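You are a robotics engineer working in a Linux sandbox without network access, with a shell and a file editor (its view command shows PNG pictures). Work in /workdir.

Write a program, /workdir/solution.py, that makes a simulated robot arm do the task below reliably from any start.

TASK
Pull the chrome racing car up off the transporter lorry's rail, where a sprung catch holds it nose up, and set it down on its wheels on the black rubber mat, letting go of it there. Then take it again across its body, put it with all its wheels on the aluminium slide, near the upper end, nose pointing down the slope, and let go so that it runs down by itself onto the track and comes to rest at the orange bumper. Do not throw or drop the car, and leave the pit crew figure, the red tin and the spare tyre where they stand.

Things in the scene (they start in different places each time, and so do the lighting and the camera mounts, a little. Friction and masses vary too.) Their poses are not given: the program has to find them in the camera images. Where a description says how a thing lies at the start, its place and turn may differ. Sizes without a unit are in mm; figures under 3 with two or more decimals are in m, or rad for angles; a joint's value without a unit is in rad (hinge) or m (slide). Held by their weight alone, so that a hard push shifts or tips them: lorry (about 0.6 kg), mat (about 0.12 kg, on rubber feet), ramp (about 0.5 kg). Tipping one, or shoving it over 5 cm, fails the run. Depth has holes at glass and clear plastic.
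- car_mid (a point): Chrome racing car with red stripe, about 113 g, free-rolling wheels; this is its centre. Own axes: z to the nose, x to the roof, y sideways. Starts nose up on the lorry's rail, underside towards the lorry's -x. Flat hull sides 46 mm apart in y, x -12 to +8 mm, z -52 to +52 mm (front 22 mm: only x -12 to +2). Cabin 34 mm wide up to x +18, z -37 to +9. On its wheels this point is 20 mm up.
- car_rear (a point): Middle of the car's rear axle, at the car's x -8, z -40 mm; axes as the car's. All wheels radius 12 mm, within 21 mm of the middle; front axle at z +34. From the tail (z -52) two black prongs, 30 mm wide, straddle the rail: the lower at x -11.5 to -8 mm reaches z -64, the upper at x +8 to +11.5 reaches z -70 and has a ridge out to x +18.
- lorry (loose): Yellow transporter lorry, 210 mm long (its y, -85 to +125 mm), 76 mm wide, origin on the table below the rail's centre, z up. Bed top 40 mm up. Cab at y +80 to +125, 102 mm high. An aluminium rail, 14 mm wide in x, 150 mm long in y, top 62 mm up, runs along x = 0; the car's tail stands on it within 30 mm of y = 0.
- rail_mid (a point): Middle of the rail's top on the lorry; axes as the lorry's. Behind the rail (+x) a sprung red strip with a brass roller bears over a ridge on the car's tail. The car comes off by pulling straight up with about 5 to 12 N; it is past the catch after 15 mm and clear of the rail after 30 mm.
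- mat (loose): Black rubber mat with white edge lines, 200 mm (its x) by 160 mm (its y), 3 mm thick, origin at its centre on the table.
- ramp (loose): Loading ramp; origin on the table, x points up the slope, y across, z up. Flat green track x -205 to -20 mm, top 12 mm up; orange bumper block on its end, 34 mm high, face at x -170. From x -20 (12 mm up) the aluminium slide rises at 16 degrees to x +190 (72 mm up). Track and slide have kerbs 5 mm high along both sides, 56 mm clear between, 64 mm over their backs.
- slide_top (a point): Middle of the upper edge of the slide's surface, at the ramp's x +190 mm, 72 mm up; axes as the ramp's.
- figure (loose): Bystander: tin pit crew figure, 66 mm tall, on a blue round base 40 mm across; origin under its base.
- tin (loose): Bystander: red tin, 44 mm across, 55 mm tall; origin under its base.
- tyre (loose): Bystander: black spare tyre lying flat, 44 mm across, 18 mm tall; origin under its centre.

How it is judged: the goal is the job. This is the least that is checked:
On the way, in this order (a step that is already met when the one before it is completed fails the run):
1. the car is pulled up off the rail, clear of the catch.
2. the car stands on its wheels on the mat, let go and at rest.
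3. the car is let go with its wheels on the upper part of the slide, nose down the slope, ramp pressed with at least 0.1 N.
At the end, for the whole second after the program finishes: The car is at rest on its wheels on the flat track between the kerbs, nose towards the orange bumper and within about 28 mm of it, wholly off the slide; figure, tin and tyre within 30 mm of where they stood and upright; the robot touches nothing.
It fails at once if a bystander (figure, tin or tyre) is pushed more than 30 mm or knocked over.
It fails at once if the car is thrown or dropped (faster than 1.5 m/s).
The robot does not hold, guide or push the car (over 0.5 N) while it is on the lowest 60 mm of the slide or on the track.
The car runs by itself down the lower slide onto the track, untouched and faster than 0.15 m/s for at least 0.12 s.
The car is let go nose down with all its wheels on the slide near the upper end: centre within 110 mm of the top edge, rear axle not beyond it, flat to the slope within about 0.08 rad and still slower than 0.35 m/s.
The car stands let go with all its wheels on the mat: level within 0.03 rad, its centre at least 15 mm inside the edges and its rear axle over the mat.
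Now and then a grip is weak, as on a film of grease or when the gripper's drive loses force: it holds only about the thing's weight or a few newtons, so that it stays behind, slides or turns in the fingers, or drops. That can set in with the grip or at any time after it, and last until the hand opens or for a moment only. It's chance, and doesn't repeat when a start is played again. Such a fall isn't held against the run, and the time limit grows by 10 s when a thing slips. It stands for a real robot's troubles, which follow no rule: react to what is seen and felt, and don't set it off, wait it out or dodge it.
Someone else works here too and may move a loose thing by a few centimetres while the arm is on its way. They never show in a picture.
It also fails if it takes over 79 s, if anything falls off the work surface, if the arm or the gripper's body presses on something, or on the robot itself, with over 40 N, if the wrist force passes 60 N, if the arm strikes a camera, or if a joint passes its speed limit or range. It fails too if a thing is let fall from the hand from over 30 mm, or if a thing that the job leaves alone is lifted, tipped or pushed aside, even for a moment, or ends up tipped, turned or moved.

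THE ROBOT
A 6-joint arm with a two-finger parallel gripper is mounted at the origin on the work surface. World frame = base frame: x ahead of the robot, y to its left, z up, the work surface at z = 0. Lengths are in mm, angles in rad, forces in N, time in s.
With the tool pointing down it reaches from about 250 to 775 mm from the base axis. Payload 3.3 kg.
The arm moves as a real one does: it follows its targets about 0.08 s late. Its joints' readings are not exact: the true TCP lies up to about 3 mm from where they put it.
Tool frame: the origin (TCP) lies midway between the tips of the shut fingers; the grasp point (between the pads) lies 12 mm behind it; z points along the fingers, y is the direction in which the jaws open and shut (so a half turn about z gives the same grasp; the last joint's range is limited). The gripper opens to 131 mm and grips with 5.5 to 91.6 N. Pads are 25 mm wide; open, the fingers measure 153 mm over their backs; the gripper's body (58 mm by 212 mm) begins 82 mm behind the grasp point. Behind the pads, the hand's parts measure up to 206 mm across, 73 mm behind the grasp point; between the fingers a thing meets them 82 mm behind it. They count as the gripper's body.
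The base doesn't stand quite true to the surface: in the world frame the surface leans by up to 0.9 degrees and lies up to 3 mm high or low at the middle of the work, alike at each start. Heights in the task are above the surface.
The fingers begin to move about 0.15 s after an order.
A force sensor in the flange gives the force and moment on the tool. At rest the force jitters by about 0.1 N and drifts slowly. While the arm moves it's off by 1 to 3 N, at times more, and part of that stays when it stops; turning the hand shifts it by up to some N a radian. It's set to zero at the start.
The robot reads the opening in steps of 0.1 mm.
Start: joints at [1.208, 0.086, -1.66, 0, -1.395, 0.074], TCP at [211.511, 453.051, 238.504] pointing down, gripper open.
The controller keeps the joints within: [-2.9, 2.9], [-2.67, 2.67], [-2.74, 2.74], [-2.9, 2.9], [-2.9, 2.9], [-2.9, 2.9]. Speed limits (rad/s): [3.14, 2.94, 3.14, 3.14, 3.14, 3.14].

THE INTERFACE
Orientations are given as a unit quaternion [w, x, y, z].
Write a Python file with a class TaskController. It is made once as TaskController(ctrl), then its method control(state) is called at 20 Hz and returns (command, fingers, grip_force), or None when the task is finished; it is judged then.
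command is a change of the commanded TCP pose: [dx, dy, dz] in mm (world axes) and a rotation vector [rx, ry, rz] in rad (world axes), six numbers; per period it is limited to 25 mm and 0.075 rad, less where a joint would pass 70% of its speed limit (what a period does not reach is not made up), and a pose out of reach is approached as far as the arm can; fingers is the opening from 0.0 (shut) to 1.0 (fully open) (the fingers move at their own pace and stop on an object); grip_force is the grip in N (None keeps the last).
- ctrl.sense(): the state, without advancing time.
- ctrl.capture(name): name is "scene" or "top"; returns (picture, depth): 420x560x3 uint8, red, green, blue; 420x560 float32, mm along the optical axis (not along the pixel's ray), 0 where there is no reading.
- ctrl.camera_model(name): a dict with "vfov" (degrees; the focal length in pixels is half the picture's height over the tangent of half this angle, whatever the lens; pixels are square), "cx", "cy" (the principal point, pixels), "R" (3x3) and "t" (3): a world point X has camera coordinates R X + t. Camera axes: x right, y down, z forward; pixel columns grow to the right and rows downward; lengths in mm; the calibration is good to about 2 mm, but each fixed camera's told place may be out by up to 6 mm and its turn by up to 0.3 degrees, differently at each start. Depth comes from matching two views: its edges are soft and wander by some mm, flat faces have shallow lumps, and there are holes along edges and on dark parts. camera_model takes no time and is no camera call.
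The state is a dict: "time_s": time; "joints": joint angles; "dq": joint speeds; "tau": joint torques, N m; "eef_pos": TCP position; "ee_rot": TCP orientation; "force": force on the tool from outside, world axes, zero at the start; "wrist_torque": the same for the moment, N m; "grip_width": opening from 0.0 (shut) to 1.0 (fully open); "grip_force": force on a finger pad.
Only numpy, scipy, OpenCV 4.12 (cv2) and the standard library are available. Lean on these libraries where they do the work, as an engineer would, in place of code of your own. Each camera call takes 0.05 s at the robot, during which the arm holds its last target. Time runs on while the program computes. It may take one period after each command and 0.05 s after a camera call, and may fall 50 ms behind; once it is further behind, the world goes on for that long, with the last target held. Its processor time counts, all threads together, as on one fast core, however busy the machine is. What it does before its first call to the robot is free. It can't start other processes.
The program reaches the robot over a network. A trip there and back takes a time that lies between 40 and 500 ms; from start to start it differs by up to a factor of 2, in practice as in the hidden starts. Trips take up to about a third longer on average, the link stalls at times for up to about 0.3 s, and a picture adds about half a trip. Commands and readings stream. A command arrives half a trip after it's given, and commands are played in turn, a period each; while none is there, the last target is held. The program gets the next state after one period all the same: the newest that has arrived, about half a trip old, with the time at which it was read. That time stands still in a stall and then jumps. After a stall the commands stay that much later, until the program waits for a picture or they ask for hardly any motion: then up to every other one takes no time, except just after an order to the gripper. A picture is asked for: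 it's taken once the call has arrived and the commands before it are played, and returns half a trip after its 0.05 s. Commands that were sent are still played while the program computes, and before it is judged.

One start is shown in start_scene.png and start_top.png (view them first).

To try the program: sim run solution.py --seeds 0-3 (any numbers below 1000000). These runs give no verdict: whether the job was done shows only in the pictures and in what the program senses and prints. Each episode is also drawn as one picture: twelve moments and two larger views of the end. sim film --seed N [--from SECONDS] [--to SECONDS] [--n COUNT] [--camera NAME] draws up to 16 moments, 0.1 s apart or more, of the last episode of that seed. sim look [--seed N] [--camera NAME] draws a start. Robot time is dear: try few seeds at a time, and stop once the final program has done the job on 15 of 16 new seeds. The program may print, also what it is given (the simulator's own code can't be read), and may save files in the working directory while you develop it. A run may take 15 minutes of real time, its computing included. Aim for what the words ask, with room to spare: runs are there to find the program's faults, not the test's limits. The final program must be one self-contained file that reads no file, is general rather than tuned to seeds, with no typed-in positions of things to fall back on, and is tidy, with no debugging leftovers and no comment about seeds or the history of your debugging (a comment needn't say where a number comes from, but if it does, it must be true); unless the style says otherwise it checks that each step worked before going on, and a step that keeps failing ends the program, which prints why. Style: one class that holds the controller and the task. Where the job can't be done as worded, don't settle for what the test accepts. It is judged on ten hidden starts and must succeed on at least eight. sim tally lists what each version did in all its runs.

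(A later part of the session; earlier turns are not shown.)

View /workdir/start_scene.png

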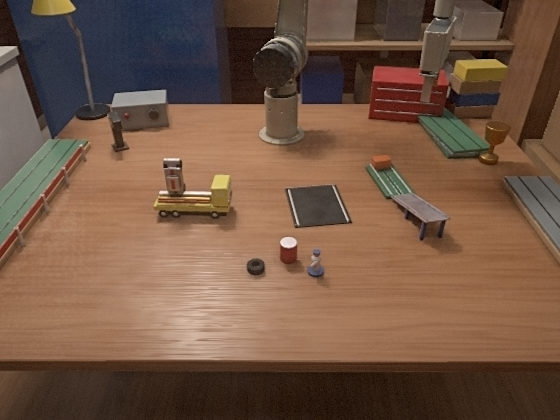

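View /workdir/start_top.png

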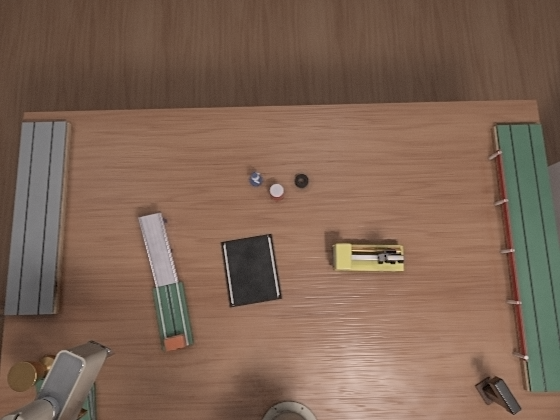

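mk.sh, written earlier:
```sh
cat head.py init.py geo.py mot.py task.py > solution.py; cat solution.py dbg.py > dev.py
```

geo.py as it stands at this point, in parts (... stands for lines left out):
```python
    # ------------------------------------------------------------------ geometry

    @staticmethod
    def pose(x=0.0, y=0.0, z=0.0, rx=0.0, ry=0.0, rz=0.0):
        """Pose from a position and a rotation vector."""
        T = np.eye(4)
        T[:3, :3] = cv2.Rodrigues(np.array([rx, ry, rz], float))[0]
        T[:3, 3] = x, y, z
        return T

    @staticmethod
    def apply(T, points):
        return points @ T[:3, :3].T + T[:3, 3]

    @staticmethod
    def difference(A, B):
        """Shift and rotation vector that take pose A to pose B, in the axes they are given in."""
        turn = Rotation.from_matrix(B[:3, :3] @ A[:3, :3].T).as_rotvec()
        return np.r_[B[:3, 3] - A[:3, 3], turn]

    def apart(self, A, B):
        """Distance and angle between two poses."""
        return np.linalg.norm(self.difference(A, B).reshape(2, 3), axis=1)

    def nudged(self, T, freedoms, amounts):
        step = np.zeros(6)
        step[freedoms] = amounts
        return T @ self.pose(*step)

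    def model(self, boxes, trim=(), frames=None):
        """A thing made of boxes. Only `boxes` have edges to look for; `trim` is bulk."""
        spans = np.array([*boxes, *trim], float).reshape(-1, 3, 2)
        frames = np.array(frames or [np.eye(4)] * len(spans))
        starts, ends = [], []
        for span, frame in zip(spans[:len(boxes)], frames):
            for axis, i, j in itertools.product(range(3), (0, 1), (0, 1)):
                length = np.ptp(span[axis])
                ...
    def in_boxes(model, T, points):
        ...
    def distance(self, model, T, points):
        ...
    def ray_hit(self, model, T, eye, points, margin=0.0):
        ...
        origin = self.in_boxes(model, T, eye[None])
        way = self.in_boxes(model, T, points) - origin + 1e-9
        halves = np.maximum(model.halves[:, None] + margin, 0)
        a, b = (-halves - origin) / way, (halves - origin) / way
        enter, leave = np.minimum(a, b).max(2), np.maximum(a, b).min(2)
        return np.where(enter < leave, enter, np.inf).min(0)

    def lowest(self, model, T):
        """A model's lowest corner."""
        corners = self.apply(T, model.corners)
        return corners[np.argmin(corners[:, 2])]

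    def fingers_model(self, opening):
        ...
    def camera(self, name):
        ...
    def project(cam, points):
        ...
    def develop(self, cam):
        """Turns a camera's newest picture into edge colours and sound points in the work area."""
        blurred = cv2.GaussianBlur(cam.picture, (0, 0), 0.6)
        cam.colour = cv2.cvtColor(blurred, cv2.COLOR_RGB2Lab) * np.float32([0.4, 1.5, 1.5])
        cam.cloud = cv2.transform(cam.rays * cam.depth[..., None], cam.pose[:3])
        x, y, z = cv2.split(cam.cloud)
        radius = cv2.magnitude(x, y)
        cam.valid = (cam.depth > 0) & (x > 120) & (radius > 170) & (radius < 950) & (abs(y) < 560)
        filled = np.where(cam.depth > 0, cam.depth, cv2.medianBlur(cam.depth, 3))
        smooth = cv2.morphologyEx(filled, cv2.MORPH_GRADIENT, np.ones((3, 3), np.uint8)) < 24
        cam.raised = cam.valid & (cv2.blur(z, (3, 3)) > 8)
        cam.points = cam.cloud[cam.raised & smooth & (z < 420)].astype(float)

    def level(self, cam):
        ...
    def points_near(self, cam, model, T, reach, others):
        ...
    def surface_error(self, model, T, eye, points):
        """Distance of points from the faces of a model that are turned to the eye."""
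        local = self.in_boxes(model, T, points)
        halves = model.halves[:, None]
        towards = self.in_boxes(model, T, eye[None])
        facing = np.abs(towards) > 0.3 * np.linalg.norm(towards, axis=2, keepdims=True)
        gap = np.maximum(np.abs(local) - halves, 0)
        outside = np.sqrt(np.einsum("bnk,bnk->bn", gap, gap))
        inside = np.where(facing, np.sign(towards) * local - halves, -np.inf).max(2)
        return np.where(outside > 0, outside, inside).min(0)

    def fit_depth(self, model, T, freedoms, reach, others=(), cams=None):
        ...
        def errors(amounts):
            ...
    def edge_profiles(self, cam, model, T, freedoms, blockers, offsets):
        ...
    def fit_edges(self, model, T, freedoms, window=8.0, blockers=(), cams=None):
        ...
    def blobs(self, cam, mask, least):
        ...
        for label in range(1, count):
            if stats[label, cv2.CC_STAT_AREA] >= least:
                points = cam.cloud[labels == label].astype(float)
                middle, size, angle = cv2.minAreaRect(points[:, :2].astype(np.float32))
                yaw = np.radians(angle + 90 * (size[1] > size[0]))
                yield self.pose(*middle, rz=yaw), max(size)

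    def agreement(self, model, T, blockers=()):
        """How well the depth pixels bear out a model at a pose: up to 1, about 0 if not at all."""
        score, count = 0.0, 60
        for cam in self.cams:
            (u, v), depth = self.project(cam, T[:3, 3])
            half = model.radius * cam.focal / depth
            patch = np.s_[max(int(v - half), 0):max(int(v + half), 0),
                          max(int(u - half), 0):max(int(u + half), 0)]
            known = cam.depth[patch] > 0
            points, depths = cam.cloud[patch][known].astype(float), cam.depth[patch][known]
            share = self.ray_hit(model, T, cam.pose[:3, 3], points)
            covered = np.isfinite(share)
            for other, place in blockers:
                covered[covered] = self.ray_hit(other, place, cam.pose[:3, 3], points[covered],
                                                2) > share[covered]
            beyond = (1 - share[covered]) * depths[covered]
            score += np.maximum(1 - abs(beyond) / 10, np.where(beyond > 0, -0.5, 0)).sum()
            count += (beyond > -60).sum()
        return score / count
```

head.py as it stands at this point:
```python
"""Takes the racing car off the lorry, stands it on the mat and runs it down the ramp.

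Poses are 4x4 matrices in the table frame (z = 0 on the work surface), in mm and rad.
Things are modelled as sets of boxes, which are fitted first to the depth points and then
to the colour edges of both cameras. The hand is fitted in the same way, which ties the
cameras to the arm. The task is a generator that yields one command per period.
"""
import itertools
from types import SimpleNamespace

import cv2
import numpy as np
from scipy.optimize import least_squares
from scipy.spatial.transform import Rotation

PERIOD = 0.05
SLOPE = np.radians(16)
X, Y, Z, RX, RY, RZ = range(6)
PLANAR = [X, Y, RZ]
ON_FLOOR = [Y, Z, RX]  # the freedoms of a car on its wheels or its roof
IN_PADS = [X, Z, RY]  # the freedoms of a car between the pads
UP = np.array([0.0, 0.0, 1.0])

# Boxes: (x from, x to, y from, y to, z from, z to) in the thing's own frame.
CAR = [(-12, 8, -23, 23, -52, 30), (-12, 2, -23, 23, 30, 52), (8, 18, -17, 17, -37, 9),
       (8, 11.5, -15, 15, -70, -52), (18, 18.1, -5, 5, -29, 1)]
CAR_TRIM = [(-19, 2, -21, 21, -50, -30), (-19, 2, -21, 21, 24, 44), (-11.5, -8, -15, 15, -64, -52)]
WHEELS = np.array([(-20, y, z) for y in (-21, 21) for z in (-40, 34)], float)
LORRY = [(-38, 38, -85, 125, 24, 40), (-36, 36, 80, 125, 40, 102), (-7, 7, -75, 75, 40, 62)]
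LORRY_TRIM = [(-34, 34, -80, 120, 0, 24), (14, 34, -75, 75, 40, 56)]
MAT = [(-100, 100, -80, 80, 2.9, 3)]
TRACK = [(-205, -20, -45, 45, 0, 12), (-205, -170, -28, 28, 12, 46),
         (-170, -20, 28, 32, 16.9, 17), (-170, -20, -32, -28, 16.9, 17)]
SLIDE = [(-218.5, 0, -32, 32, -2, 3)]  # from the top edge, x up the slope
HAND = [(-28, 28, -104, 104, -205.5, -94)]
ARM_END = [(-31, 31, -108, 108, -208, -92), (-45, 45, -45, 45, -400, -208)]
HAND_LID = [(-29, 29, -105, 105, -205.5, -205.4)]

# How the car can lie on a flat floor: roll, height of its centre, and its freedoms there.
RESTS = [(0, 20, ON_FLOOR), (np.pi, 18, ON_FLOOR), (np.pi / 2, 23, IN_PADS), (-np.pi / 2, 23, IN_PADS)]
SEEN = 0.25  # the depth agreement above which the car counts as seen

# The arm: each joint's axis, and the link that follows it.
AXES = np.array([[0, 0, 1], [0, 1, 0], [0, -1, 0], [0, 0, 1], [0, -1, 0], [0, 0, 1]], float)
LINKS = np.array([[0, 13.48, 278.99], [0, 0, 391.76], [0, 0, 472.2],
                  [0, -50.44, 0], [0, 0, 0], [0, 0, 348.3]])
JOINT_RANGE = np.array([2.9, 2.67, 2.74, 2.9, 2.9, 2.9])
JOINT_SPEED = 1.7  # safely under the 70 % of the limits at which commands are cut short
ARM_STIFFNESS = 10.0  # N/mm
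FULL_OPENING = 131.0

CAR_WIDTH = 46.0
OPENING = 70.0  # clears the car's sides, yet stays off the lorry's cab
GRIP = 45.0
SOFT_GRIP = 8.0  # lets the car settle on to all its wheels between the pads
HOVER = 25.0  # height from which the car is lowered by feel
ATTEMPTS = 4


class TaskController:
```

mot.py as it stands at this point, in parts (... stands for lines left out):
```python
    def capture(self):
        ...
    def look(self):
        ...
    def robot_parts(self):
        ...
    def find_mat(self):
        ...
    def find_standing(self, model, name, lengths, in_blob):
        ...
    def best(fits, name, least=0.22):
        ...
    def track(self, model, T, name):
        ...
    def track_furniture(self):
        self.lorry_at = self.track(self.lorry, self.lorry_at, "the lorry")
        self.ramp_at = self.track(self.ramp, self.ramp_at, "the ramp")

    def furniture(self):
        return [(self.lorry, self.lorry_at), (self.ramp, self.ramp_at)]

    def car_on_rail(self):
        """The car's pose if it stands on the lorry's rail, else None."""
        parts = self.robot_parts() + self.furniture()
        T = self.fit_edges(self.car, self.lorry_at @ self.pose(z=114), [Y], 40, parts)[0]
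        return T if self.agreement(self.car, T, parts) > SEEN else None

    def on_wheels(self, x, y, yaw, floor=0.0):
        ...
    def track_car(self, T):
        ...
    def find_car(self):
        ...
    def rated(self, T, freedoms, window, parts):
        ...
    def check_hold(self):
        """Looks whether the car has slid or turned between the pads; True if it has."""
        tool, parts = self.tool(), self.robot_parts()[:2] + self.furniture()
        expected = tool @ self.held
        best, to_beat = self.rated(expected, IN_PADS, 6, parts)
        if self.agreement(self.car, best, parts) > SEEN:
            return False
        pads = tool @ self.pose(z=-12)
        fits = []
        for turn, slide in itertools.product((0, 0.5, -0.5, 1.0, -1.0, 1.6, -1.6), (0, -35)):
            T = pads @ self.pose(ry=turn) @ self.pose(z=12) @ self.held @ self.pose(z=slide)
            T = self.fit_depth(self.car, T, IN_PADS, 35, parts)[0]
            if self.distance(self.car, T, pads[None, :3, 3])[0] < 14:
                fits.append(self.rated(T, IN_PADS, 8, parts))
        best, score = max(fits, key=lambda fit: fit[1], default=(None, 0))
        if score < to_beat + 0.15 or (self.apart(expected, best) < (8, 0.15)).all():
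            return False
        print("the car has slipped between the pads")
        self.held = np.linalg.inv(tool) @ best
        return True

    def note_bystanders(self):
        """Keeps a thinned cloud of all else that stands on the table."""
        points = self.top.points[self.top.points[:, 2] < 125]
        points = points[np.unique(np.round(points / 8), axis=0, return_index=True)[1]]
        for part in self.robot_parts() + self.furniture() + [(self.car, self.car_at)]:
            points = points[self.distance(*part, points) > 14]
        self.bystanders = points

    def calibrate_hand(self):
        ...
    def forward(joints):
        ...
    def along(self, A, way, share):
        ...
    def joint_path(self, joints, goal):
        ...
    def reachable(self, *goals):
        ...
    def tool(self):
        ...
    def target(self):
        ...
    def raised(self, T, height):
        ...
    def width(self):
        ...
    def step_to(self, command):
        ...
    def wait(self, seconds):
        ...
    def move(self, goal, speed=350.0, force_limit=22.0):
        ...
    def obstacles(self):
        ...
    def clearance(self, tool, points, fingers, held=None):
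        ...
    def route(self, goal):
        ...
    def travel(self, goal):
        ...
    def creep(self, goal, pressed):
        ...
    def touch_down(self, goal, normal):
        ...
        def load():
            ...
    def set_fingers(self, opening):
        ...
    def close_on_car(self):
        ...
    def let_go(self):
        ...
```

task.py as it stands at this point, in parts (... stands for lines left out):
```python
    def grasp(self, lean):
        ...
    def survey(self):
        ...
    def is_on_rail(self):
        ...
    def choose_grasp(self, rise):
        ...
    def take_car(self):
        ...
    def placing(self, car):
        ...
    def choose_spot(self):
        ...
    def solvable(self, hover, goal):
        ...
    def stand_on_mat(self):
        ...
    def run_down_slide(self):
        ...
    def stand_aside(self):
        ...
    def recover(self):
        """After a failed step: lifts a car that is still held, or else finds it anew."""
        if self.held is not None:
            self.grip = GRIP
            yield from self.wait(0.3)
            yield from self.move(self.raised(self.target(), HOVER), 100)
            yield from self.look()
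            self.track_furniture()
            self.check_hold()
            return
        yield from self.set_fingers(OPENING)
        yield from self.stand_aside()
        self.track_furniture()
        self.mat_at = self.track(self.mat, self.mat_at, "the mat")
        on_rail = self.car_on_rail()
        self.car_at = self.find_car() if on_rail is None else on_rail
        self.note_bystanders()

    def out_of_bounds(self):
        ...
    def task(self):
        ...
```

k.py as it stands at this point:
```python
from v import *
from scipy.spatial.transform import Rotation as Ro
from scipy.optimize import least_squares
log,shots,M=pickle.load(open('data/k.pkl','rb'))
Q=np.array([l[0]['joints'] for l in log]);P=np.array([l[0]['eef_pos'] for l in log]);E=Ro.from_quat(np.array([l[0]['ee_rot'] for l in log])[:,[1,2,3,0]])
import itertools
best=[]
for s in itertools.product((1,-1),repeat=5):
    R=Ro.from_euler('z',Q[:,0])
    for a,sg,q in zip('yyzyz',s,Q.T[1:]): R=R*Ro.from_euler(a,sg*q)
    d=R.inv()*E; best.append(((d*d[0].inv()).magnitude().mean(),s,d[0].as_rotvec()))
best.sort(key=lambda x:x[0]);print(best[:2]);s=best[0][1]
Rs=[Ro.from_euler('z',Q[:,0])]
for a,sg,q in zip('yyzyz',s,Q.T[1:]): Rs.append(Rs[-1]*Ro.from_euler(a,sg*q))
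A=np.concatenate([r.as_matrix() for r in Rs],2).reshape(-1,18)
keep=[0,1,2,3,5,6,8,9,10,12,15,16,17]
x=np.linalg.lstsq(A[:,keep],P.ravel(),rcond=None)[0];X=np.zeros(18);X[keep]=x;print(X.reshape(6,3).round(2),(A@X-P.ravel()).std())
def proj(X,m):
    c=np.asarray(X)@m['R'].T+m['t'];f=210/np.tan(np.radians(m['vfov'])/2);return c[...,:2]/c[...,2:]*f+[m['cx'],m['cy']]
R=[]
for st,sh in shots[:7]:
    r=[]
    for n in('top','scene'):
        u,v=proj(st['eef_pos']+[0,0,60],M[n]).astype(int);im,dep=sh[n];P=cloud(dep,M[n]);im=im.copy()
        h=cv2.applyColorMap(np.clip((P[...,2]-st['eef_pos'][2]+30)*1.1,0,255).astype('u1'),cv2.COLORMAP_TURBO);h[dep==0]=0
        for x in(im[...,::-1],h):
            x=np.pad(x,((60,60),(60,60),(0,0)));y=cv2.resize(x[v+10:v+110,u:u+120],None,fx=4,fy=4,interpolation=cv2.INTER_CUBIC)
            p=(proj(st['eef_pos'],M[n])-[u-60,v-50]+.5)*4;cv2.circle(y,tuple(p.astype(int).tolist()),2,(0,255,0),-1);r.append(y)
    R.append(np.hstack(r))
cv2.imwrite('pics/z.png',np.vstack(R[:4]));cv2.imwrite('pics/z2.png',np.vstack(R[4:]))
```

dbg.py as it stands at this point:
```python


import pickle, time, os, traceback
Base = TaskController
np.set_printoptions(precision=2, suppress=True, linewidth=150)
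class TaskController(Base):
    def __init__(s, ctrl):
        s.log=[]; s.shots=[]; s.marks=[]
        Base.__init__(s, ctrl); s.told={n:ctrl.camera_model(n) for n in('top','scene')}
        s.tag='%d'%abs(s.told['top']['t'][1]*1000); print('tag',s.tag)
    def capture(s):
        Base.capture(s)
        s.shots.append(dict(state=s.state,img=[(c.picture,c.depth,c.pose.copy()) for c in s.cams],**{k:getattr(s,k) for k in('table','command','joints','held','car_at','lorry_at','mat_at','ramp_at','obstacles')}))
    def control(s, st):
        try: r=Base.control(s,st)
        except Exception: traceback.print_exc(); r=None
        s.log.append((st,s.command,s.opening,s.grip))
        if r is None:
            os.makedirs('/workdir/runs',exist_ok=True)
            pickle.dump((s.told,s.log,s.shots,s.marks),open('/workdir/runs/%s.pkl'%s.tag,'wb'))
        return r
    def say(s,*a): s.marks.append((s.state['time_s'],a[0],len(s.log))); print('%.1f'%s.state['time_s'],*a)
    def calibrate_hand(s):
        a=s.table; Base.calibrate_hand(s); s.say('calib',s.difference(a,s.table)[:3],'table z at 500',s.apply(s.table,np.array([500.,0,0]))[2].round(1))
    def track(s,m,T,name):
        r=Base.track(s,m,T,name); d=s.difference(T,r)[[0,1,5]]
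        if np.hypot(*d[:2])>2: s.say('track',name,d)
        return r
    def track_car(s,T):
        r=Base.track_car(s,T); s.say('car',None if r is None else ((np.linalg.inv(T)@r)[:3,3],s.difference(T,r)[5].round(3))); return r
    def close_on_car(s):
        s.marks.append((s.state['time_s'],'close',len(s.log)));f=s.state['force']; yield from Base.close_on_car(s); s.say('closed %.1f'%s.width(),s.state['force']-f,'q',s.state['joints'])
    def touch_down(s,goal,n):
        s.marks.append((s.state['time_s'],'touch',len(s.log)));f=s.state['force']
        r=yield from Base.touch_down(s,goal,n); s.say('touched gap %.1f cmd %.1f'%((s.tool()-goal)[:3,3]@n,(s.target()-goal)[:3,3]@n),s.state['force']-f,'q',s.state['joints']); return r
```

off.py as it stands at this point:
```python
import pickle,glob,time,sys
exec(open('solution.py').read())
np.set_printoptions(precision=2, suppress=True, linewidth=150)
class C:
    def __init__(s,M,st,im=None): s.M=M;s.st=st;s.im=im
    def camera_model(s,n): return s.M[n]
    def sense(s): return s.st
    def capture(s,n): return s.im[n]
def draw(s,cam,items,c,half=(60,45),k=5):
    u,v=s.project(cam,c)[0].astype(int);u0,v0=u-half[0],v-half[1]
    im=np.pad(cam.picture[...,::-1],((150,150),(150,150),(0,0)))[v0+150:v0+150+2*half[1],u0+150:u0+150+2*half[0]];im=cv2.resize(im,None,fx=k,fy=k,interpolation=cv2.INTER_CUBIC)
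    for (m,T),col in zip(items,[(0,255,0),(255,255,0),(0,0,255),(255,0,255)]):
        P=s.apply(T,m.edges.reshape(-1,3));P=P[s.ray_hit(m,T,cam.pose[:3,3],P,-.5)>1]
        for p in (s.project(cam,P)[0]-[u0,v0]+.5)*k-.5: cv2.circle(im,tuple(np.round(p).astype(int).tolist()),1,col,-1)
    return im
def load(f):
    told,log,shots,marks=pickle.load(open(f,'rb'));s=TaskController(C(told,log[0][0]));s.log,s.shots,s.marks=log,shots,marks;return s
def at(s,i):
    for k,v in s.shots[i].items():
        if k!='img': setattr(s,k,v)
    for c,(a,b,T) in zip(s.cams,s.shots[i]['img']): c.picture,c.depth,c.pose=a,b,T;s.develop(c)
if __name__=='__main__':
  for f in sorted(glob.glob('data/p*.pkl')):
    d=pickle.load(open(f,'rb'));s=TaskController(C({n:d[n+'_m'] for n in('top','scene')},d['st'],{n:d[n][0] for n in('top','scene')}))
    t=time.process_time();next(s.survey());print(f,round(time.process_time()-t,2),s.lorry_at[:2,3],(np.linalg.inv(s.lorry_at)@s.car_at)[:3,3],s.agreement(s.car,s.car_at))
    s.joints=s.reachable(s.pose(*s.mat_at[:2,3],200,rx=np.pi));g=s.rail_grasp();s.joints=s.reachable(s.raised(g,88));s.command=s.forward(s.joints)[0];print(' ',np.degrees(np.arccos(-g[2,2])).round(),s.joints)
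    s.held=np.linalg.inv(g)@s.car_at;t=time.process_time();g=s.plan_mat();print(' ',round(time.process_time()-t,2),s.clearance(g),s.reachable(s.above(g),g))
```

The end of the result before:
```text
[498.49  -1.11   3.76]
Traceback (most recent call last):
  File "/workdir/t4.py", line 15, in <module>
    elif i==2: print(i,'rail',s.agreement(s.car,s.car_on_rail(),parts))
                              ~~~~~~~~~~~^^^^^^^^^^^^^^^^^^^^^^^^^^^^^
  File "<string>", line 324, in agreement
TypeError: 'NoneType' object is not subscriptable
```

```bash
cd /workdir; export OMP_NUM_THREADS=1 OPENBLAS_NUM_THREADS=1; cat > t5.py <<'E'
from off import *
R=[]
for tag in sys.argv[1:]:
  s=load('runs/%s.pkl'%tag);r=[[],[],[],[]]
  for i in range(1,len(s.shots)-1):
    at(s,i)
    if i==1: s.calibrate_hand();tb=s.table;continue
    s.table=tb;T=s.car_at.copy()
    if s.held is not None:
        if i in(3,4): s.held=s.shots[3]['held'].copy()
        T=s.tool()@s.held;T=s.fit_edges(s.car,T,[X,Y,Z],6,s.robot_parts()[:2])[0]
    elif i>4: T[2,3]=23;T=s.fit_edges(s.car,T,ON_FLOOR,6)[0]
    for k,cam in enumerate(s.cams):
        u,v=s.project(cam,T[:3,3])[0].astype(int);p=np.s_[v-27:v+27,u-27:u+27];d=cam.depth[p]
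        P=s.apply(cam.pose,cam.rays[p].reshape(-1,3)*1000.);h=s.ray_hit(s.car,T,cam.pose[:3,3],P).reshape(54,54)*1000
        e=d-h;im=cv2.applyColorMap(np.clip(128+e*4,0,255).astype('u1'),cv2.COLORMAP_TURBO);im[~np.isfinite(h)]=90;im[d==0]=0
        r[k].append(cv2.resize(im,None,fx=5,fy=5,interpolation=0))
    print(i,s.agreement(s.car,T,s.robot_parts()[:2]+s.furniture()))
  R+=[np.hstack(x) for x in r[:2]]
cv2.imwrite('pics/z.png',np.vstack(R))
E
python3 t5.py 629988 632021
```

View /workdir/pics/z.png

```text
2 0.17211707829832124
3 -0.10354447450898267
4 0.3826820383020035
5 0.4429223702312881
6 0.4111243682298265
7 0.24858565891917853
8 0.15517739594401028
2 0.20071182356593253
3 0.3397248639660596
4 0.4601815565255488
5 0.4988373863066454
6 0.38320044492232064
7 0.001343342330218359
8 0.33211298964651226
```

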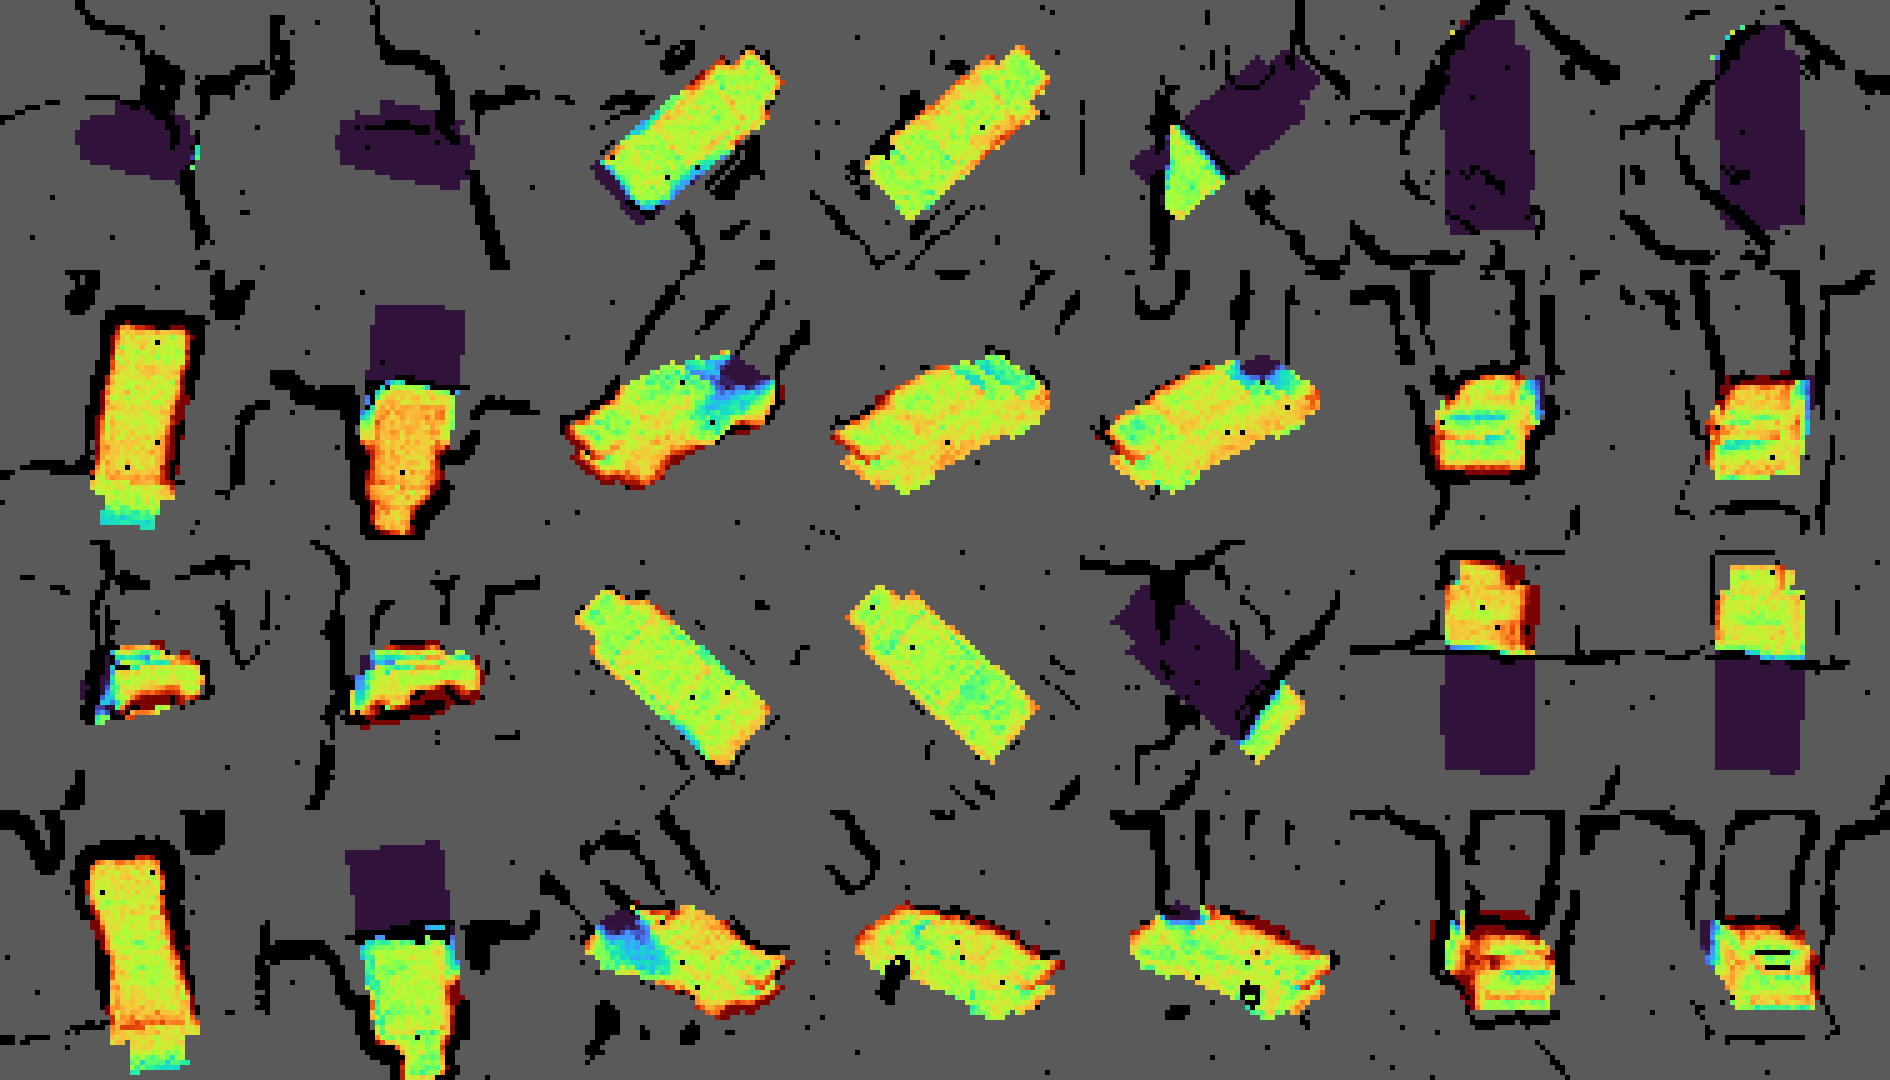

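```bash
cd /workdir; export OMP_NUM_THREADS=1 OPENBLAS_NUM_THREADS=1; python3 - <<'E'
s=open('geo.py').read()
a=s.index("    def agreement")
s=s[:a]+'''    def agreement(self, model, T, blockers=()):
        """How well the depth pixels bear out a model at a pose: up to 1, about 0 if not at all.

        Depth is smeared into the background, so a small thing reads a little too far away and
        its rim is left out.
        """
        score, count = 0.0, 60
        for cam in self.cams:
            eye = cam.pose[:3, 3]
            pixels = self.project(cam, self.apply(T, model.corners))[0]
            (left, top), (right, bottom) = np.clip([pixels.min(0) - 1, pixels.max(0) + 2], 0,
                                                   (560, 420)).astype(int)
            depths = cam.depth[top:bottom, left:right]
            if not depths.size:
                continue
            rays = self.apply(cam.pose, cam.rays[top:bottom, left:right].reshape(-1, 3))
            expected = self.ray_hit(model, T, eye, rays)
            covered = np.isfinite(expected)
            for other, place in blockers:
                covered[covered] = (self.ray_hit(other, place, eye, rays[covered], 1)
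                                    > expected[covered])
            inner = cv2.erode(covered.reshape(depths.shape).astype(np.uint8), np.ones((3, 3)))
            inner = (inner > 0) & (depths > 0)
            beyond = depths[inner] - expected[inner.ravel()] - 3
            score += np.maximum(1 - (beyond / 10) ** 2, np.where(beyond > 0, -0.5, 0)).sum()
            count += (beyond > -60).sum()
        return score / count
'''
open('geo.py','w').write(s)
E
sh mk.sh; python3 t4.py 629988 632021 | grep -v slipped
```

```text
[498.49  -1.11   3.76]
2 rail 0.49586437525529653
3 held 0.42 0.47 0.83 [-9.92  0.   -3.65] 0.04 False 0.03
      15 0 0.48 False [15.  0.] 0.03
      40 0 0.0 True [10.54  0.03] 0.42
      0 0.35 0.37 False [0.   0.35] 0.03
      0 -0.35 0.42 False [0.   0.35] 0.03
      0 0.8 0.3 False [0.  0.8] 0.02
      20 -0.8 -0.38 True [42.28  0.48] 0.36
4 held 0.56 0.49 0.78 [-3. -0.  3.] 0.02 False 0.04
      15 0 0.37 False [15.  0.] 0.03
      40 0 0.27 False [40.  0.] 0.03
      0 0.35 0.45 False [0.   0.35] 0.04
      0 -0.35 0.23 True [5.05 0.04] 0.49
      0 0.8 0.08 True [19.51  3.11] 0.57
      20 -0.8 -0.14 True [4.89 0.01] 0.61
5 mat 0.7453917756825191 [0. 3. 1.] [array([0.51, 0.01]), array([0.18, 0.  ]), array([0.41, 0.  ])]
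Traceback (most recent call last):
  File "/workdir/t4.py", line 18, in <module>
    t=time.process_time();F=s.find_car();print('   find',s.apart(B,F),time.process_time()-t)
                            ~~~~~~~~~~^^
  File "<string>", line 457, in find_car
  File "<string>", line 395, in best
RuntimeError: cannot make out the car
```

```bash
cd /workdir; export OMP_NUM_THREADS=1 OPENBLAS_NUM_THREADS=1; python3 - <<'E'
s=open('geo.py').read()
a=s.index("    @staticmethod\n    def in_boxes");b=s.index("    def lowest")
s=s[:a]+'''    @staticmethod
    def in_boxes(model, T, points):
        """The points in the frame of each box of a model at pose T, as [box, axis, point]."""
        local = T[:3, :3].T @ (points - T[:3, 3]).T
        return model.axes.transpose(0, 2, 1) @ (local - model.centres[..., None])

    def distance(self, model, T, points):
        """Distance of points from a model; zero inside it."""
        gap = np.maximum(np.abs(self.in_boxes(model, T, points)) - model.halves[..., None], 0)
        return np.sqrt((gap * gap).sum(1).min(0))

    def ray_hit(self, model, T, eye, points, margin=0.0):
        """Where rays from the eye meet a model, as a share of the way to the points."""
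        origin = self.in_boxes(model, T, eye[None])
        way = model.axes.transpose(0, 2, 1) @ T[:3, :3].T @ (points - eye).T
        per_way = 1 / (way.astype(np.float32) + np.float32(1e-9))
        middle = -origin.astype(np.float32) * per_way
        half = np.maximum(model.halves[..., None] + margin, 0).astype(np.float32) * abs(per_way)
        enter, leave = (middle - half).max(1), (middle + half).min(1)
        return np.where(enter < leave, enter, np.inf).min(0)

'''+s[b:]
a=s.index("        halves = model.halves[:, None]\n        towards");b=s.index("        return np.where(outside > 0")
s=s[:a]+'''        halves = model.halves[..., None]
        towards = self.in_boxes(model, T, eye[None])
        facing = np.abs(towards) > 0.3 * np.linalg.norm(towards, axis=1, keepdims=True)
        outside = np.linalg.norm(np.maximum(np.abs(local) - halves, 0), axis=1)
        inside = np.where(facing, np.sign(towards) * local - halves, -np.inf).max(1)
'''+s[b:]
a=s.index("    def agreement")
s=s[:a]+'''    def backdrop(self, place, parts):
        """For each camera, the depth about a place: as measured, and as it would be with no car."""
        views = []
        for cam in self.cams:
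            (u, v), depth = self.project(cam, place)
            half = 125 * cam.focal / depth
            left, top = max(int(u - half), 0), max(int(v - half), 0)
            patch = np.s_[top:max(int(v + half), top + 1), left:max(int(u + half), left + 1)]
            measured, eye = cam.depth[patch], cam.pose[:3, 3]
            rays = self.apply(cam.pose, cam.rays[patch].reshape(-1, 3))
            empty = np.min([eye[2] / (eye[2] - rays[:, 2]),
                            *(self.ray_hit(*part, eye, rays) for part in parts)], axis=0)
            hidden = ((measured > 0) & (measured < depth - 110)).astype(np.uint8)
            usable = (measured > 0) & (cv2.dilate(hidden, np.ones((7, 7))) == 0)
            views.append(SimpleNamespace(
                cam=cam, corner=(left, top), rays=rays.reshape(*measured.shape, 3), usable=usable,
                measured=measured[usable], empty=empty.reshape(measured.shape).astype(np.float32)))
        return views

    def depth_errors(self, views, T):
        """Measured less predicted depth with the car at a pose (or absent), blurred as depth is."""
        errors = []
        for view in views:
            depth = view.empty.copy()
            if T is not None:
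                pixels = self.project(view.cam, self.apply(T, self.car.corners))[0] - view.corner
                (left, top), (right, bottom) = np.maximum([pixels.min(0), pixels.max(0) + 2], 0)
                box = np.s_[int(top):int(bottom), int(left):int(right)]
                hit = self.ray_hit(self.car, T, view.cam.pose[:3, 3], view.rays[box].reshape(-1, 3))
                depth[box] = np.minimum(depth[box], hit.reshape(depth[box].shape))
            errors.append(view.measured - cv2.GaussianBlur(depth, (0, 0), DEPTH_BLUR)[view.usable])
        return np.concatenate(errors)

    def evidence(self, views, T):
        """How much better the depth is explained with the car at a pose than without, in pixels."""
        with_car, without = (1 / (1 + (self.depth_errors(views, pose) / 7) ** 2)
                             for pose in (T, None))
        return float((with_car - without).sum())

    def fit_car(self, views, T, freedoms, rounds=6):
        """Fits the car's predicted depth to the measured, by reweighted Gauss-Newton steps."""
        probes = np.where(np.array(freedoms) < RX, 3.0, 0.06)
        for scale in np.geomspace(25, 7, rounds):
            errors = self.depth_errors(views, T)
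            slopes = np.transpose([self.depth_errors(views, self.nudged(T, [freedom], probe)) - errors
                                   for freedom, probe in zip(freedoms, probes)])
            weighted = slopes.T / (1 + (errors / scale) ** 2)
            step = np.linalg.solve(weighted @ slopes + 30 * np.eye(len(probes)), -weighted @ errors)
            T = self.nudged(T, freedoms, np.clip(1.5 * step, -4, 4) * probes)
        return T
'''
open('geo.py','w').write(s)
s=open('head.py').read()
s=s.replace("SEEN = 0.25  # the depth agreement above which the car counts as seen","DEPTH_BLUR = 1.5  # pixels\nSEEN = 60.0  # the depth evidence, in pixels, above which the car counts as seen")
open('head.py','w').write(s)
E
sh mk.sh; cat > t5.py <<'E'
import off
from off import *
for tag in sys.argv[1:]:
  s=load('runs/%s.pkl'%tag)
  for i in range(1,len(s.shots)-1):
    at(s,i)
    if i==1: s.calibrate_hand();tb=s.table;continue
    s.table=tb;T=s.car_at.copy();parts=s.robot_parts()[:2]+s.furniture()
    if s.held is not None:
        if i in(3,4): s.held=s.shots[3]['held'].copy();s.held=s.pose(*(np.linalg.inv(s.tool())[:3,:3]@[0,0,3.5]))@s.held if i==3 else h3;h3=s.held
        T=s.tool()@s.held
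    elif i>4: T[2,3]=23;T=s.fit_edges(s.car,T,ON_FLOOR,6)[0]
    t=time.process_time();V=s.backdrop(T[:3,3],parts+[(s.mat,s.mat_at)]);t1=time.process_time()-t;o=[]
    for b in(1,1.5,2,2.5):
        off.DEPTH_BLUR=b;t=time.process_time();B=s.fit_car(V,T,IN_PADS);t2=time.process_time()-t
        o.append((round(s.evidence(V,B)),round((1/(1+(s.depth_errors(V,B)/7)**2)).sum()),(np.linalg.inv(T)@B)[[0,2],3].round(1).tolist(),round(float((np.linalg.inv(T)@B)[0,2]),2)))
    print(i,round(t1,3),round(t2,3),*o)
E
python3 t5.py 629988 632021
```

```text
2 0.012 0.035 (403, 5893, [-5.4, -2.9], 0.09) (358, 5678, [-5.9, -3.9], 0.11) (279, 5351, [-4.3, -5.6], 0.07) (195, 4965, [-2.3, -6.3], 0.1)
3 0.015 0.036 (267, 5324, [-4.5, -7.6], 0.14) (248, 5142, [-8.2, -6.3], 0.01) (192, 4880, [-8.1, -1.5], -0.1) (132, 4602, [-8.6, 3.6], -0.19)
4 0.013 0.047 (742, 9697, [0.7, 3.5], 0.02) (752, 9604, [0.3, 3.0], 0.0) (710, 9397, [0.5, 2.5], -0.01) (641, 9161, [1.3, 2.2], -0.01)
5 0.012 0.046 (854, 9433, [0.9, 3.1], 0.04) (887, 9397, [1.1, 2.4], 0.04) (856, 9201, [1.3, 2.2], 0.04) (790, 8912, [1.6, 2.2], 0.03)
6 0.012 0.042 (458, 5978, [1.5, 3.7], 0.02) (468, 5917, [0.7, 3.2], 0.0) (414, 5734, [0.3, 3.2], -0.02) (351, 5465, [0.0, 1.9], -0.03)
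7 0.013 0.027 (240, 8659, [2.2, 3.7], 0.02) (264, 8556, [1.7, 2.1], -0.01) (217, 8289, [1.0, 1.2], -0.03) (136, 7992, [0.6, -3.0], -0.09)
8 0.011 0.028 (258, 8622, [-0.7, 6.1], -0.02) (263, 8514, [-0.4, 5.1], -0.03) (243, 8255, [-0.1, 3.9], -0.05) (226, 7977, [1.2, 1.9], -0.02)
2 0.011 0.028 (462, 6777, [-1.1, -0.2], 0.04) (444, 6633, [-1.3, 0.6], 0.03) (332, 6267, [-0.6, -1.1], 0.02) (230, 5862, [-0.3, -1.1], 0.03)
3 0.011 0.03 (435, 6291, [-2.2, -3.8], -0.03) (387, 6120, [-2.8, -5.2], -0.05) (297, 5756, [-2.6, -4.1], -0.06) (179, 5395, [-1.9, -2.6], -0.05)
4 0.008 0.022 (781, 9677, [-3.9, -1.7], -0.04) (810, 9621, [-4.2, -2.1], -0.06) (757, 9471, [-3.9, -3.0], -0.08) (671, 9273, [-3.4, -3.1], -0.08)
5 0.005 0.021 (853, 9866, [-2.1, 0.7], -0.01) (828, 9760, [-1.8, 0.3], -0.01) (763, 9498, [-1.1, 0.4], -0.01) (680, 9177, [-0.3, 1.2], -0.02)
6 0.003 0.013 (337, 6440, [-3.3, 2.9], -0.01) (329, 6234, [-3.4, 2.7], -0.01) (296, 5951, [-2.8, 1.8], -0.01) (254, 5624, [-2.5, 2.0], -0.02)
7 0.004 0.011 (341, 8535, [0.6, 4.2], -0.01) (297, 8243, [0.5, 0.6], -0.04) (226, 7881, [-0.5, -1.5], -0.08) (150, 7532, [0.2, -1.6], -0.09)
8 0.004 0.01 (347, 8325, [-0.8, 3.7], -0.01) (321, 8117, [-1.8, 1.9], -0.09) (281, 7772, [-1.1, -0.3], -0.1) (268, 7451, [1.0, -0.7], -0.06)
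```

```bash
cd /workdir; export OMP_NUM_THREADS=1 OPENBLAS_NUM_THREADS=1; python3 - <<'E'
s=open('head.py').read()
s=s.replace("DEPTH_BLUR = 1.5","DEPTH_BLUR = 1.2").replace("SEEN = 60.0","SEEN = 110.0")
open('head.py','w').write(s)
s=open('geo.py').read()
s=s.replace('''    def evidence(self, views, T):
        """How much better the depth is explained with the car at a pose than without, in pixels."""
        with_car, without = (1 / (1 + (self.depth_errors(views, pose) / 7) ** 2)
                             for pose in (T, None))
        return float((with_car - without).sum())
''','''    def evidence(self, views, poses):
        """How many more depth pixels are explained with the car at each pose than without it."""
        explained = np.array([(1 / (1 + (self.depth_errors(views, T) / 7) ** 2)).sum()
                              for T in (None, *poses)])
        return explained[1:] - explained[0]
''')
s=s.replace('''    def backdrop(self, place, parts):
        """For each camera, the depth about a place: as measured, and as it would be with no car."""
        views = []''','''    def backdrop(self, place):
        """For each camera, the depth about a place: as measured, and as it would be with no car."""
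        views, parts = [], self.surroundings() + [(self.mat, self.mat_at)]''')
s+='''
    def search_car(self, views, starts, freedoms):
        """Fits the car from the most promising of some poses; returns the best and its evidence."""
        promising = np.argsort(-self.evidence(views, starts))[:3]
        fits = [self.fit_car(views, starts[i], freedoms) for i in promising]
        scores = self.evidence(views, fits)
        return fits[np.argmax(scores)], scores.max()
'''
open('geo.py','w').write(s)
s=open('mot.py').read()
a=s.index("    def car_on_rail");b=s.index("    def note_bystanders")
s=s[:a]+'''    def surroundings(self):
        """All that is known and may hide the car."""
        return self.robot_parts()[:2] + self.furniture()

    def car_on_rail(self):
        """The car's pose if it stands on the lorry's rail, else None."""
        middle = self.lorry_at @ self.pose(z=114)
        views = self.backdrop(middle[:3, 3])
        starts = [middle @ self.pose(y=y) for y in range(-40, 41, 10)]
        T, score = self.search_car(views, starts, [Y])
        askew = self.fit_car(views, T, IN_PADS)
        if score < SEEN or (self.apart(T, askew) > (16, 0.3)).any():
            return None
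        return self.fit_edges(self.car, T, [Y], 8, self.surroundings())[0]

    def on_wheels(self, x, y, yaw, floor=0.0):
        """Pose of the car standing with its tail towards `yaw`."""
        return self.pose(x, y, floor + 20, rz=yaw) @ self.pose(ry=-np.pi / 2)

    def track_car(self, T):
        """Finds the car again near a pose in which it lay; None if it is not there."""
        views = self.backdrop(T[:3, 3])
        starts = [T @ self.pose(0, y, z) for y, z in itertools.product(range(-45, 46, 15), repeat=2)]
        T, score = self.search_car(views, starts, ON_FLOOR)
        if score < SEEN:
            return None
        return self.fit_edges(self.car, T, ON_FLOOR, 5, self.surroundings())[0]

    def find_car(self):
        """Finds the car wherever and however it lies."""
        parts = self.surroundings()
        loose = self.top.raised & (self.top.cloud[..., 2] < 185)
        points = self.top.cloud[loose].astype(float)
        loose[loose] = np.all([self.distance(*part, points) > 12 for part in parts], axis=0)
        fits = []
        for patch, length in self.blobs(self.top, loose, 130):
            if length < 80 or np.hypot(*patch[:2, 3]) > 800:
                continue
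            (x, y), yaw = patch[:2, 3], np.arctan2(patch[1, 0], patch[0, 0])
            floor = 3.0 * (self.distance(self.mat, self.mat_at, patch[None, :3, 3])[0] < 4)
            views = self.backdrop(patch[:3, 3] + 25 * UP)
            flat = []
            for turn, (roll, height, freedoms) in itertools.product((0, np.pi), RESTS):
                T = self.on_wheels(x, y, yaw + turn, floor + height - 20) @ self.pose(rz=roll)
                T = self.fit_car(views, T @ self.pose(z=7), freedoms)
                flat.append((T, self.evidence(views, [T])[0], freedoms))
            flat.sort(key=lambda fit: -fit[1])
            T, score, freedoms = flat[0]
            fits.append((self.fit_edges(self.car, T, freedoms, 5, parts)[0], score))
            starts = [self.raised(T, height) @ self.pose(ry=pitch) for T, _, _ in flat
                      for height in (0, 15, 35, 55) for pitch in (0, 0.45, -0.45)]
            T, score = self.search_car(views, starts, [X, Y, Z, RX, RY, RZ])
            fits.append((T, 0.85 * score))
        return self.best(fits, "the car", 2 * SEEN)

    def check_hold(self):
        """Looks whether the car has slid or turned between the pads; True if it has."""
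        tool = self.tool()
        expected, views = tool @ self.held, self.backdrop(tool[:3, 3])
        starts = [tool @ self.pose(z=-12, ry=turn) @ self.pose(z=12) @ self.held @ self.pose(z=slide)
                  for turn in np.arange(-1.8, 1.9, 0.3) for slide in (20, 0, -20, -40)]
        T, score = self.search_car(views, starts, IN_PADS)
        if (score < max(SEEN, self.evidence(views, [expected])[0] + 50)
                or (self.apart(expected, T) < (12, 0.2)).all()):
            return False
        print("the car has slipped between the pads")
        self.held = np.linalg.inv(tool) @ T
        return True

'''+s[b:]
s=s.replace("for part in self.robot_parts() + self.furniture() + [(self.car, self.car_at)]:","for part in self.surroundings() + [(self.car, self.car_at)]:")
open('mot.py','w').write(s)
E
sh mk.sh
cat > t4.py <<'E'
from off import *
for tag in sys.argv[1:]:
  s=load('runs/%s.pkl'%tag)
  for i in range(1,len(s.shots)):
    at(s,i)
    if i==1: s.calibrate_hand();tb=s.table;continue
    s.table=tb;t=time.process_time()
    if s.held is not None:
        if i in(3,4): s.held=s.pose(*(np.linalg.inv(s.tool())[:3,:3]@[0,0,3.5]))@s.held if i==3 else h
        h=s.held;print(i,'held',s.check_hold(),round(time.process_time()-t,2),end=' ')
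        for dz,p in((15,0),(40,0),(0,.35),(0,-.35),(0,.8),(20,-.8)):
            s.held=h@s.pose(z=dz,ry=p);r=s.check_hold();print('|',int(r),s.apart(h,s.held),end='')
        print()
    elif i==2: print(i,'rail',s.apart(s.car_at,s.car_on_rail()),time.process_time()-t)
    elif i in(5,6):
        T=s.car_at.copy();T[2,3]=23;B=s.track_car(T);print(i,'mat',time.process_time()-t,(np.linalg.inv(T)@B)[:3,3],[s.apart(B,s.track_car(T@s.pose(0,y,z,r)))for y,z,r in((30,0,0),(0,35,.1),(-20,-25,-.2))],s.car_on_rail())
        t=time.process_time()
        if i==5: F=s.find_car();print('   find',s.apart(B,F),time.process_time()-t)
    else:
        T=s.ramp_at@s.on_wheels(-115,0,0,12);B=s.track_car(T);print(i,'end',None if B is None else (np.linalg.inv(s.ramp_at)@B)[:3,3])
E
python3 t4.py 629988 632021 | sed 's/the car has slipped between the pads//' | tr '\n' '~' | sed 's/~|/|/g' | tr '~' '\n'
```

```text
2 rail [0.08 0.  ] 0.05916105599999999
3 held False 0.08 | 1 [9.21 0.14]| 1 [8.71 0.1 ]| 1 [8.94 0.09]| 1 [10.61  0.17]| 1 [8.73 0.11]| 1 [7.93 2.79]
4 held False 0.11 | 0 [15.  0.]| 1 [3.31 0.01]| 1 [3.32 0.01]| 1 [3.32 0.01]| 1 [3.43 0.01]| 1 [34.44  0.71]
5 mat 0.10403776499999973 [0.   2.78 0.35] [array([0.19, 0.  ]), array([0.13, 0.  ]), array([0.29, 0.  ])] None
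Traceback (most recent call last):
  File "/workdir/t4.py", line 18, in <module>
    if i==5: F=s.find_car();print('   find',s.apart(B,F),time.process_time()-t)
               ~~~~~~~~~~^^
  File "<string>", line 499, in find_car
  File "<string>", line 426, in best
RuntimeError: cannot make out the car
```

```bash
cd /workdir; export OMP_NUM_THREADS=1 OPENBLAS_NUM_THREADS=1; cat > t6.py <<'E'
from off import *
s=load('runs/629988.pkl');at(s,5)
b=s.blobs
def bl(cam,m,l):
    cv2.imwrite('pics/z.png',cv2.resize(m.astype('u1')*255,None,fx=2,fy=2,interpolation=0))
    for T,L in b(cam,m,l): print(T[:2,3],L);yield T,L
s.blobs=bl
s.best=lambda f,n,l:print([(T[:3,3],round(q)) for T,q in f])
s.find_car();print(s.car_at[:3,3])
E
python3 t6.py
```

View /workdir/pics/z.png

```text
[ 757.5  -118.78] 60.3681755065918
[ 598.28 -279.21] 180.08299255371094
[445.97 114.83] 585.1528930664062
[296.97 265.41] 345.4913330078125
[ 138.23 -552.38] 35.865238189697266
[(array([ 545.85, -286.44,   20.  ]), -17), (array([ 542.  , -293.82,    9.22]), 30), (array([394.4 , 155.66,  23.  ]), -36), (array([422.45, 119.19,  78.  ]), 0), (array([324.77, 250.66,  23.  ]), -259), (array([278.2 , 251.84, -35.76]), 1)]
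[589.57 -46.06  26.39]
```

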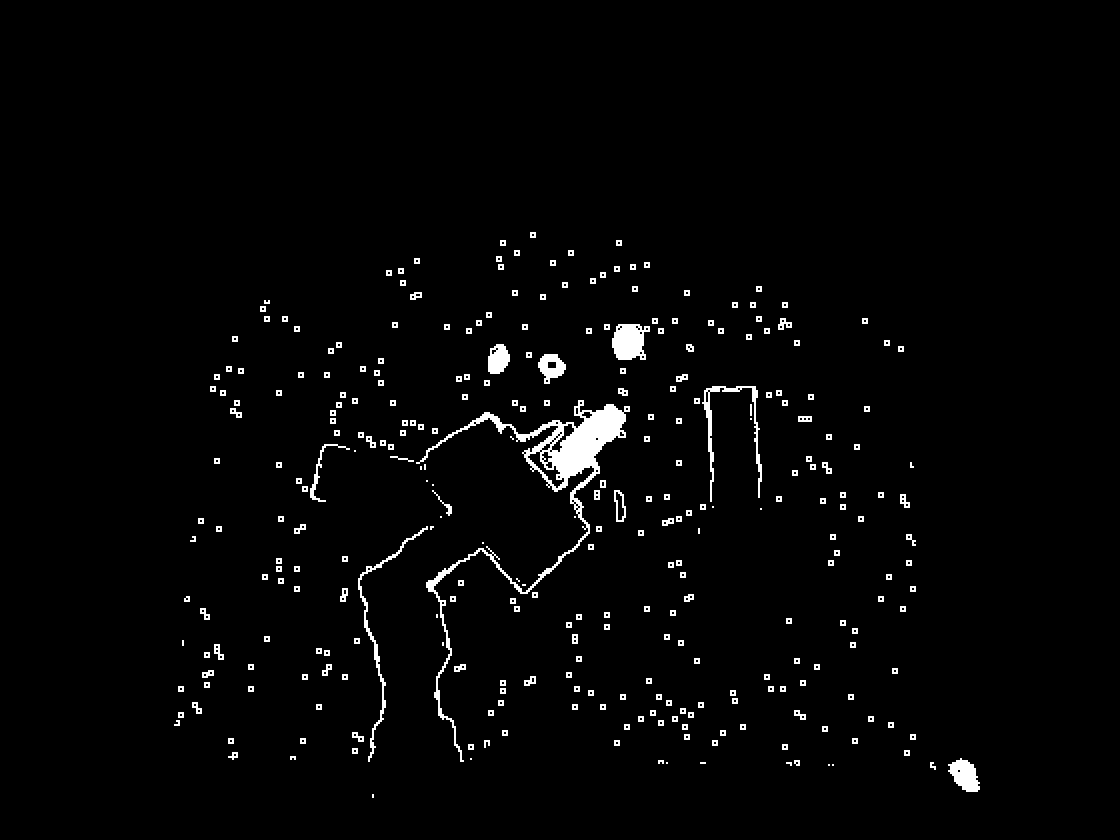

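```bash
cd /workdir; export OMP_NUM_THREADS=1 OPENBLAS_NUM_THREADS=1; python3 - <<'E'
s=open('geo.py').read()
s=s.replace("(cv2.blur(z, (3, 3)) > 8)","(cv2.medianBlur(z * cam.valid, 3) > 8)")
open('geo.py','w').write(s)
s=open('mot.py').read()
s=s.replace('''        loose[loose] = np.all([self.distance(*part, points) > 12 for part in parts], axis=0)
''','''        gaps = [KDTree(self.bystanders).query(points)[0],
                *(self.distance(*part, points) for part in parts)]
        loose[loose] = np.min(gaps, axis=0) > 12
        loose = cv2.morphologyEx(loose.astype(np.uint8), cv2.MORPH_OPEN, np.ones((4, 4), np.uint8))
''').replace("self.blobs(self.top, loose, 130)","self.blobs(self.top, loose, 100)").replace("length < 80","length < 60")
s=s.replace('''        for part in self.surroundings() + [(self.car, self.car_at)]:
            points = points[self.distance(*part, points) > 14]''','''        for part in self.surroundings() + [(self.car, self.car_at)]:
            points = points[self.distance(*part, points) > 20]''')
open('mot.py','w').write(s)
s=open('task.py').read()
s=s.replace("on_rail is None else on_rail\n        self.note_bystanders()","on_rail is None else on_rail")
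open('task.py','w').write(s)
s=open('head.py').read()
s=s.replace("from scipy.spatial.transform","from scipy.spatial import KDTree\nfrom scipy.spatial.transform")
open('head.py','w').write(s)
s=open('dbg.py').read()
s=s.replace("'obstacles'","'bystanders'")
s+='''    def check_hold(s):
        h=s.held;r=Base.check_hold(s)
        if r: s.say('hold',(np.linalg.inv(h)@s.held)[:3,3],s.apart(h,s.held))
        return r
    def find_car(s):
        r=Base.find_car(s); s.say('found',r[:3,3],'up in car',r[2,:3]); return r
    def let_go(s):
        f=s.state['force'];yield from Base.let_go(s); s.say('let go, load was',f-s.state['force'])
    def recover(s):
        s.say('recover'); yield from Base.recover(s)
    def choose_grasp(s,rise):
        r=Base.choose_grasp(s,rise); s.say('grasp',np.degrees(r)); return r
'''
s=s.replace("            os.makedirs","            g=[(l[0]['time_s'],l[0]['grip_force']) for a,l in zip(s.log,s.log[8:]) if a[2]==0 and l[2]==0 and a[3]==l[3]==45 and l[0]['grip_force']<40]\n            if g: print('WEAK %.1f-%.1f n=%d min %.1f'%(g[0][0],g[-1][0],len(g),min(x[1] for x in g)))\n            os.makedirs")
open('dbg.py','w').write(s)
E
sh mk.sh
sed -i 's/    if i==1: s.calibrate_hand();/    if i==1: s.calibrate_hand();s.note_bystanders();/' t4.py
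python3 t4.py 629988 632021 | grep -A0 -E "find|end|Err"
python3 - <<'E'
s=open('off.py').read()
a=s.index("    s.joints=s.reachable(s.pose")
s=s[:a]+'''    def go(g):
        st=s.route(g);s.joints=s.reachable(*st);s.command=s.forward(s.joints)[0];print('   route',[round(x[2,3]) for x in st],s.joints,round(time.process_time()-t,2))
    go(s.pose(*s.mat_at[:2,3],200,rx=np.pi));t=time.process_time();l,fl=s.choose_grasp(85);g=s.car_at@s.grasp(l);print('  ',np.degrees(l),len(s.bystanders));go(s.raised(g,85))
    s.held=np.linalg.inv(g)@s.car_at;t=time.process_time();sp=s.mat_at@s.choose_spot();h,g=s.placing(sp);print('   ',s.apart(g@s.held,sp),s.difference(g,h));go(h)
    s.held=None;s.car_at=sp;go(s.raised(g,35)@s.pose(z=-45));t=time.process_time();l,fl=s.choose_grasp(55);g=s.car_at@s.grasp(l);print('  ',np.degrees([l,fl]));go(s.raised(g,55))
    s.held=np.linalg.inv(g)@s.car_at;t=time.process_time();go(s.placing(s.ramp_at@s.slide_top@s.pose(-72,0,20,ry=-np.pi/2))[0])
'''
open('off.py','w').write(s)
E
python3 off.py
```

```text
   find [3.7  0.08] 0.22003462699999998
--
9 end [-126.53   -3.72   32.  ]
--
   find [0.03 0.01] 0.21874775800000013
--
9 end [-118.2    -0.68   32.  ]
Traceback (most recent call last):
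  File "/workdir/off.py", line 25, in <module>
    t=time.process_time();next(s.survey());print(f,round(time.process_time()-t,2),s.lorry_at[:2,3],(np.linalg.inv(s.lorry_at)@s.car_at)[:3,3],s.agreement(s.car,s.car_at))
                                                                                                                                              ^^^^^^^^^^^
AttributeError: 'TaskController' object has no attribute 'agreement'
```

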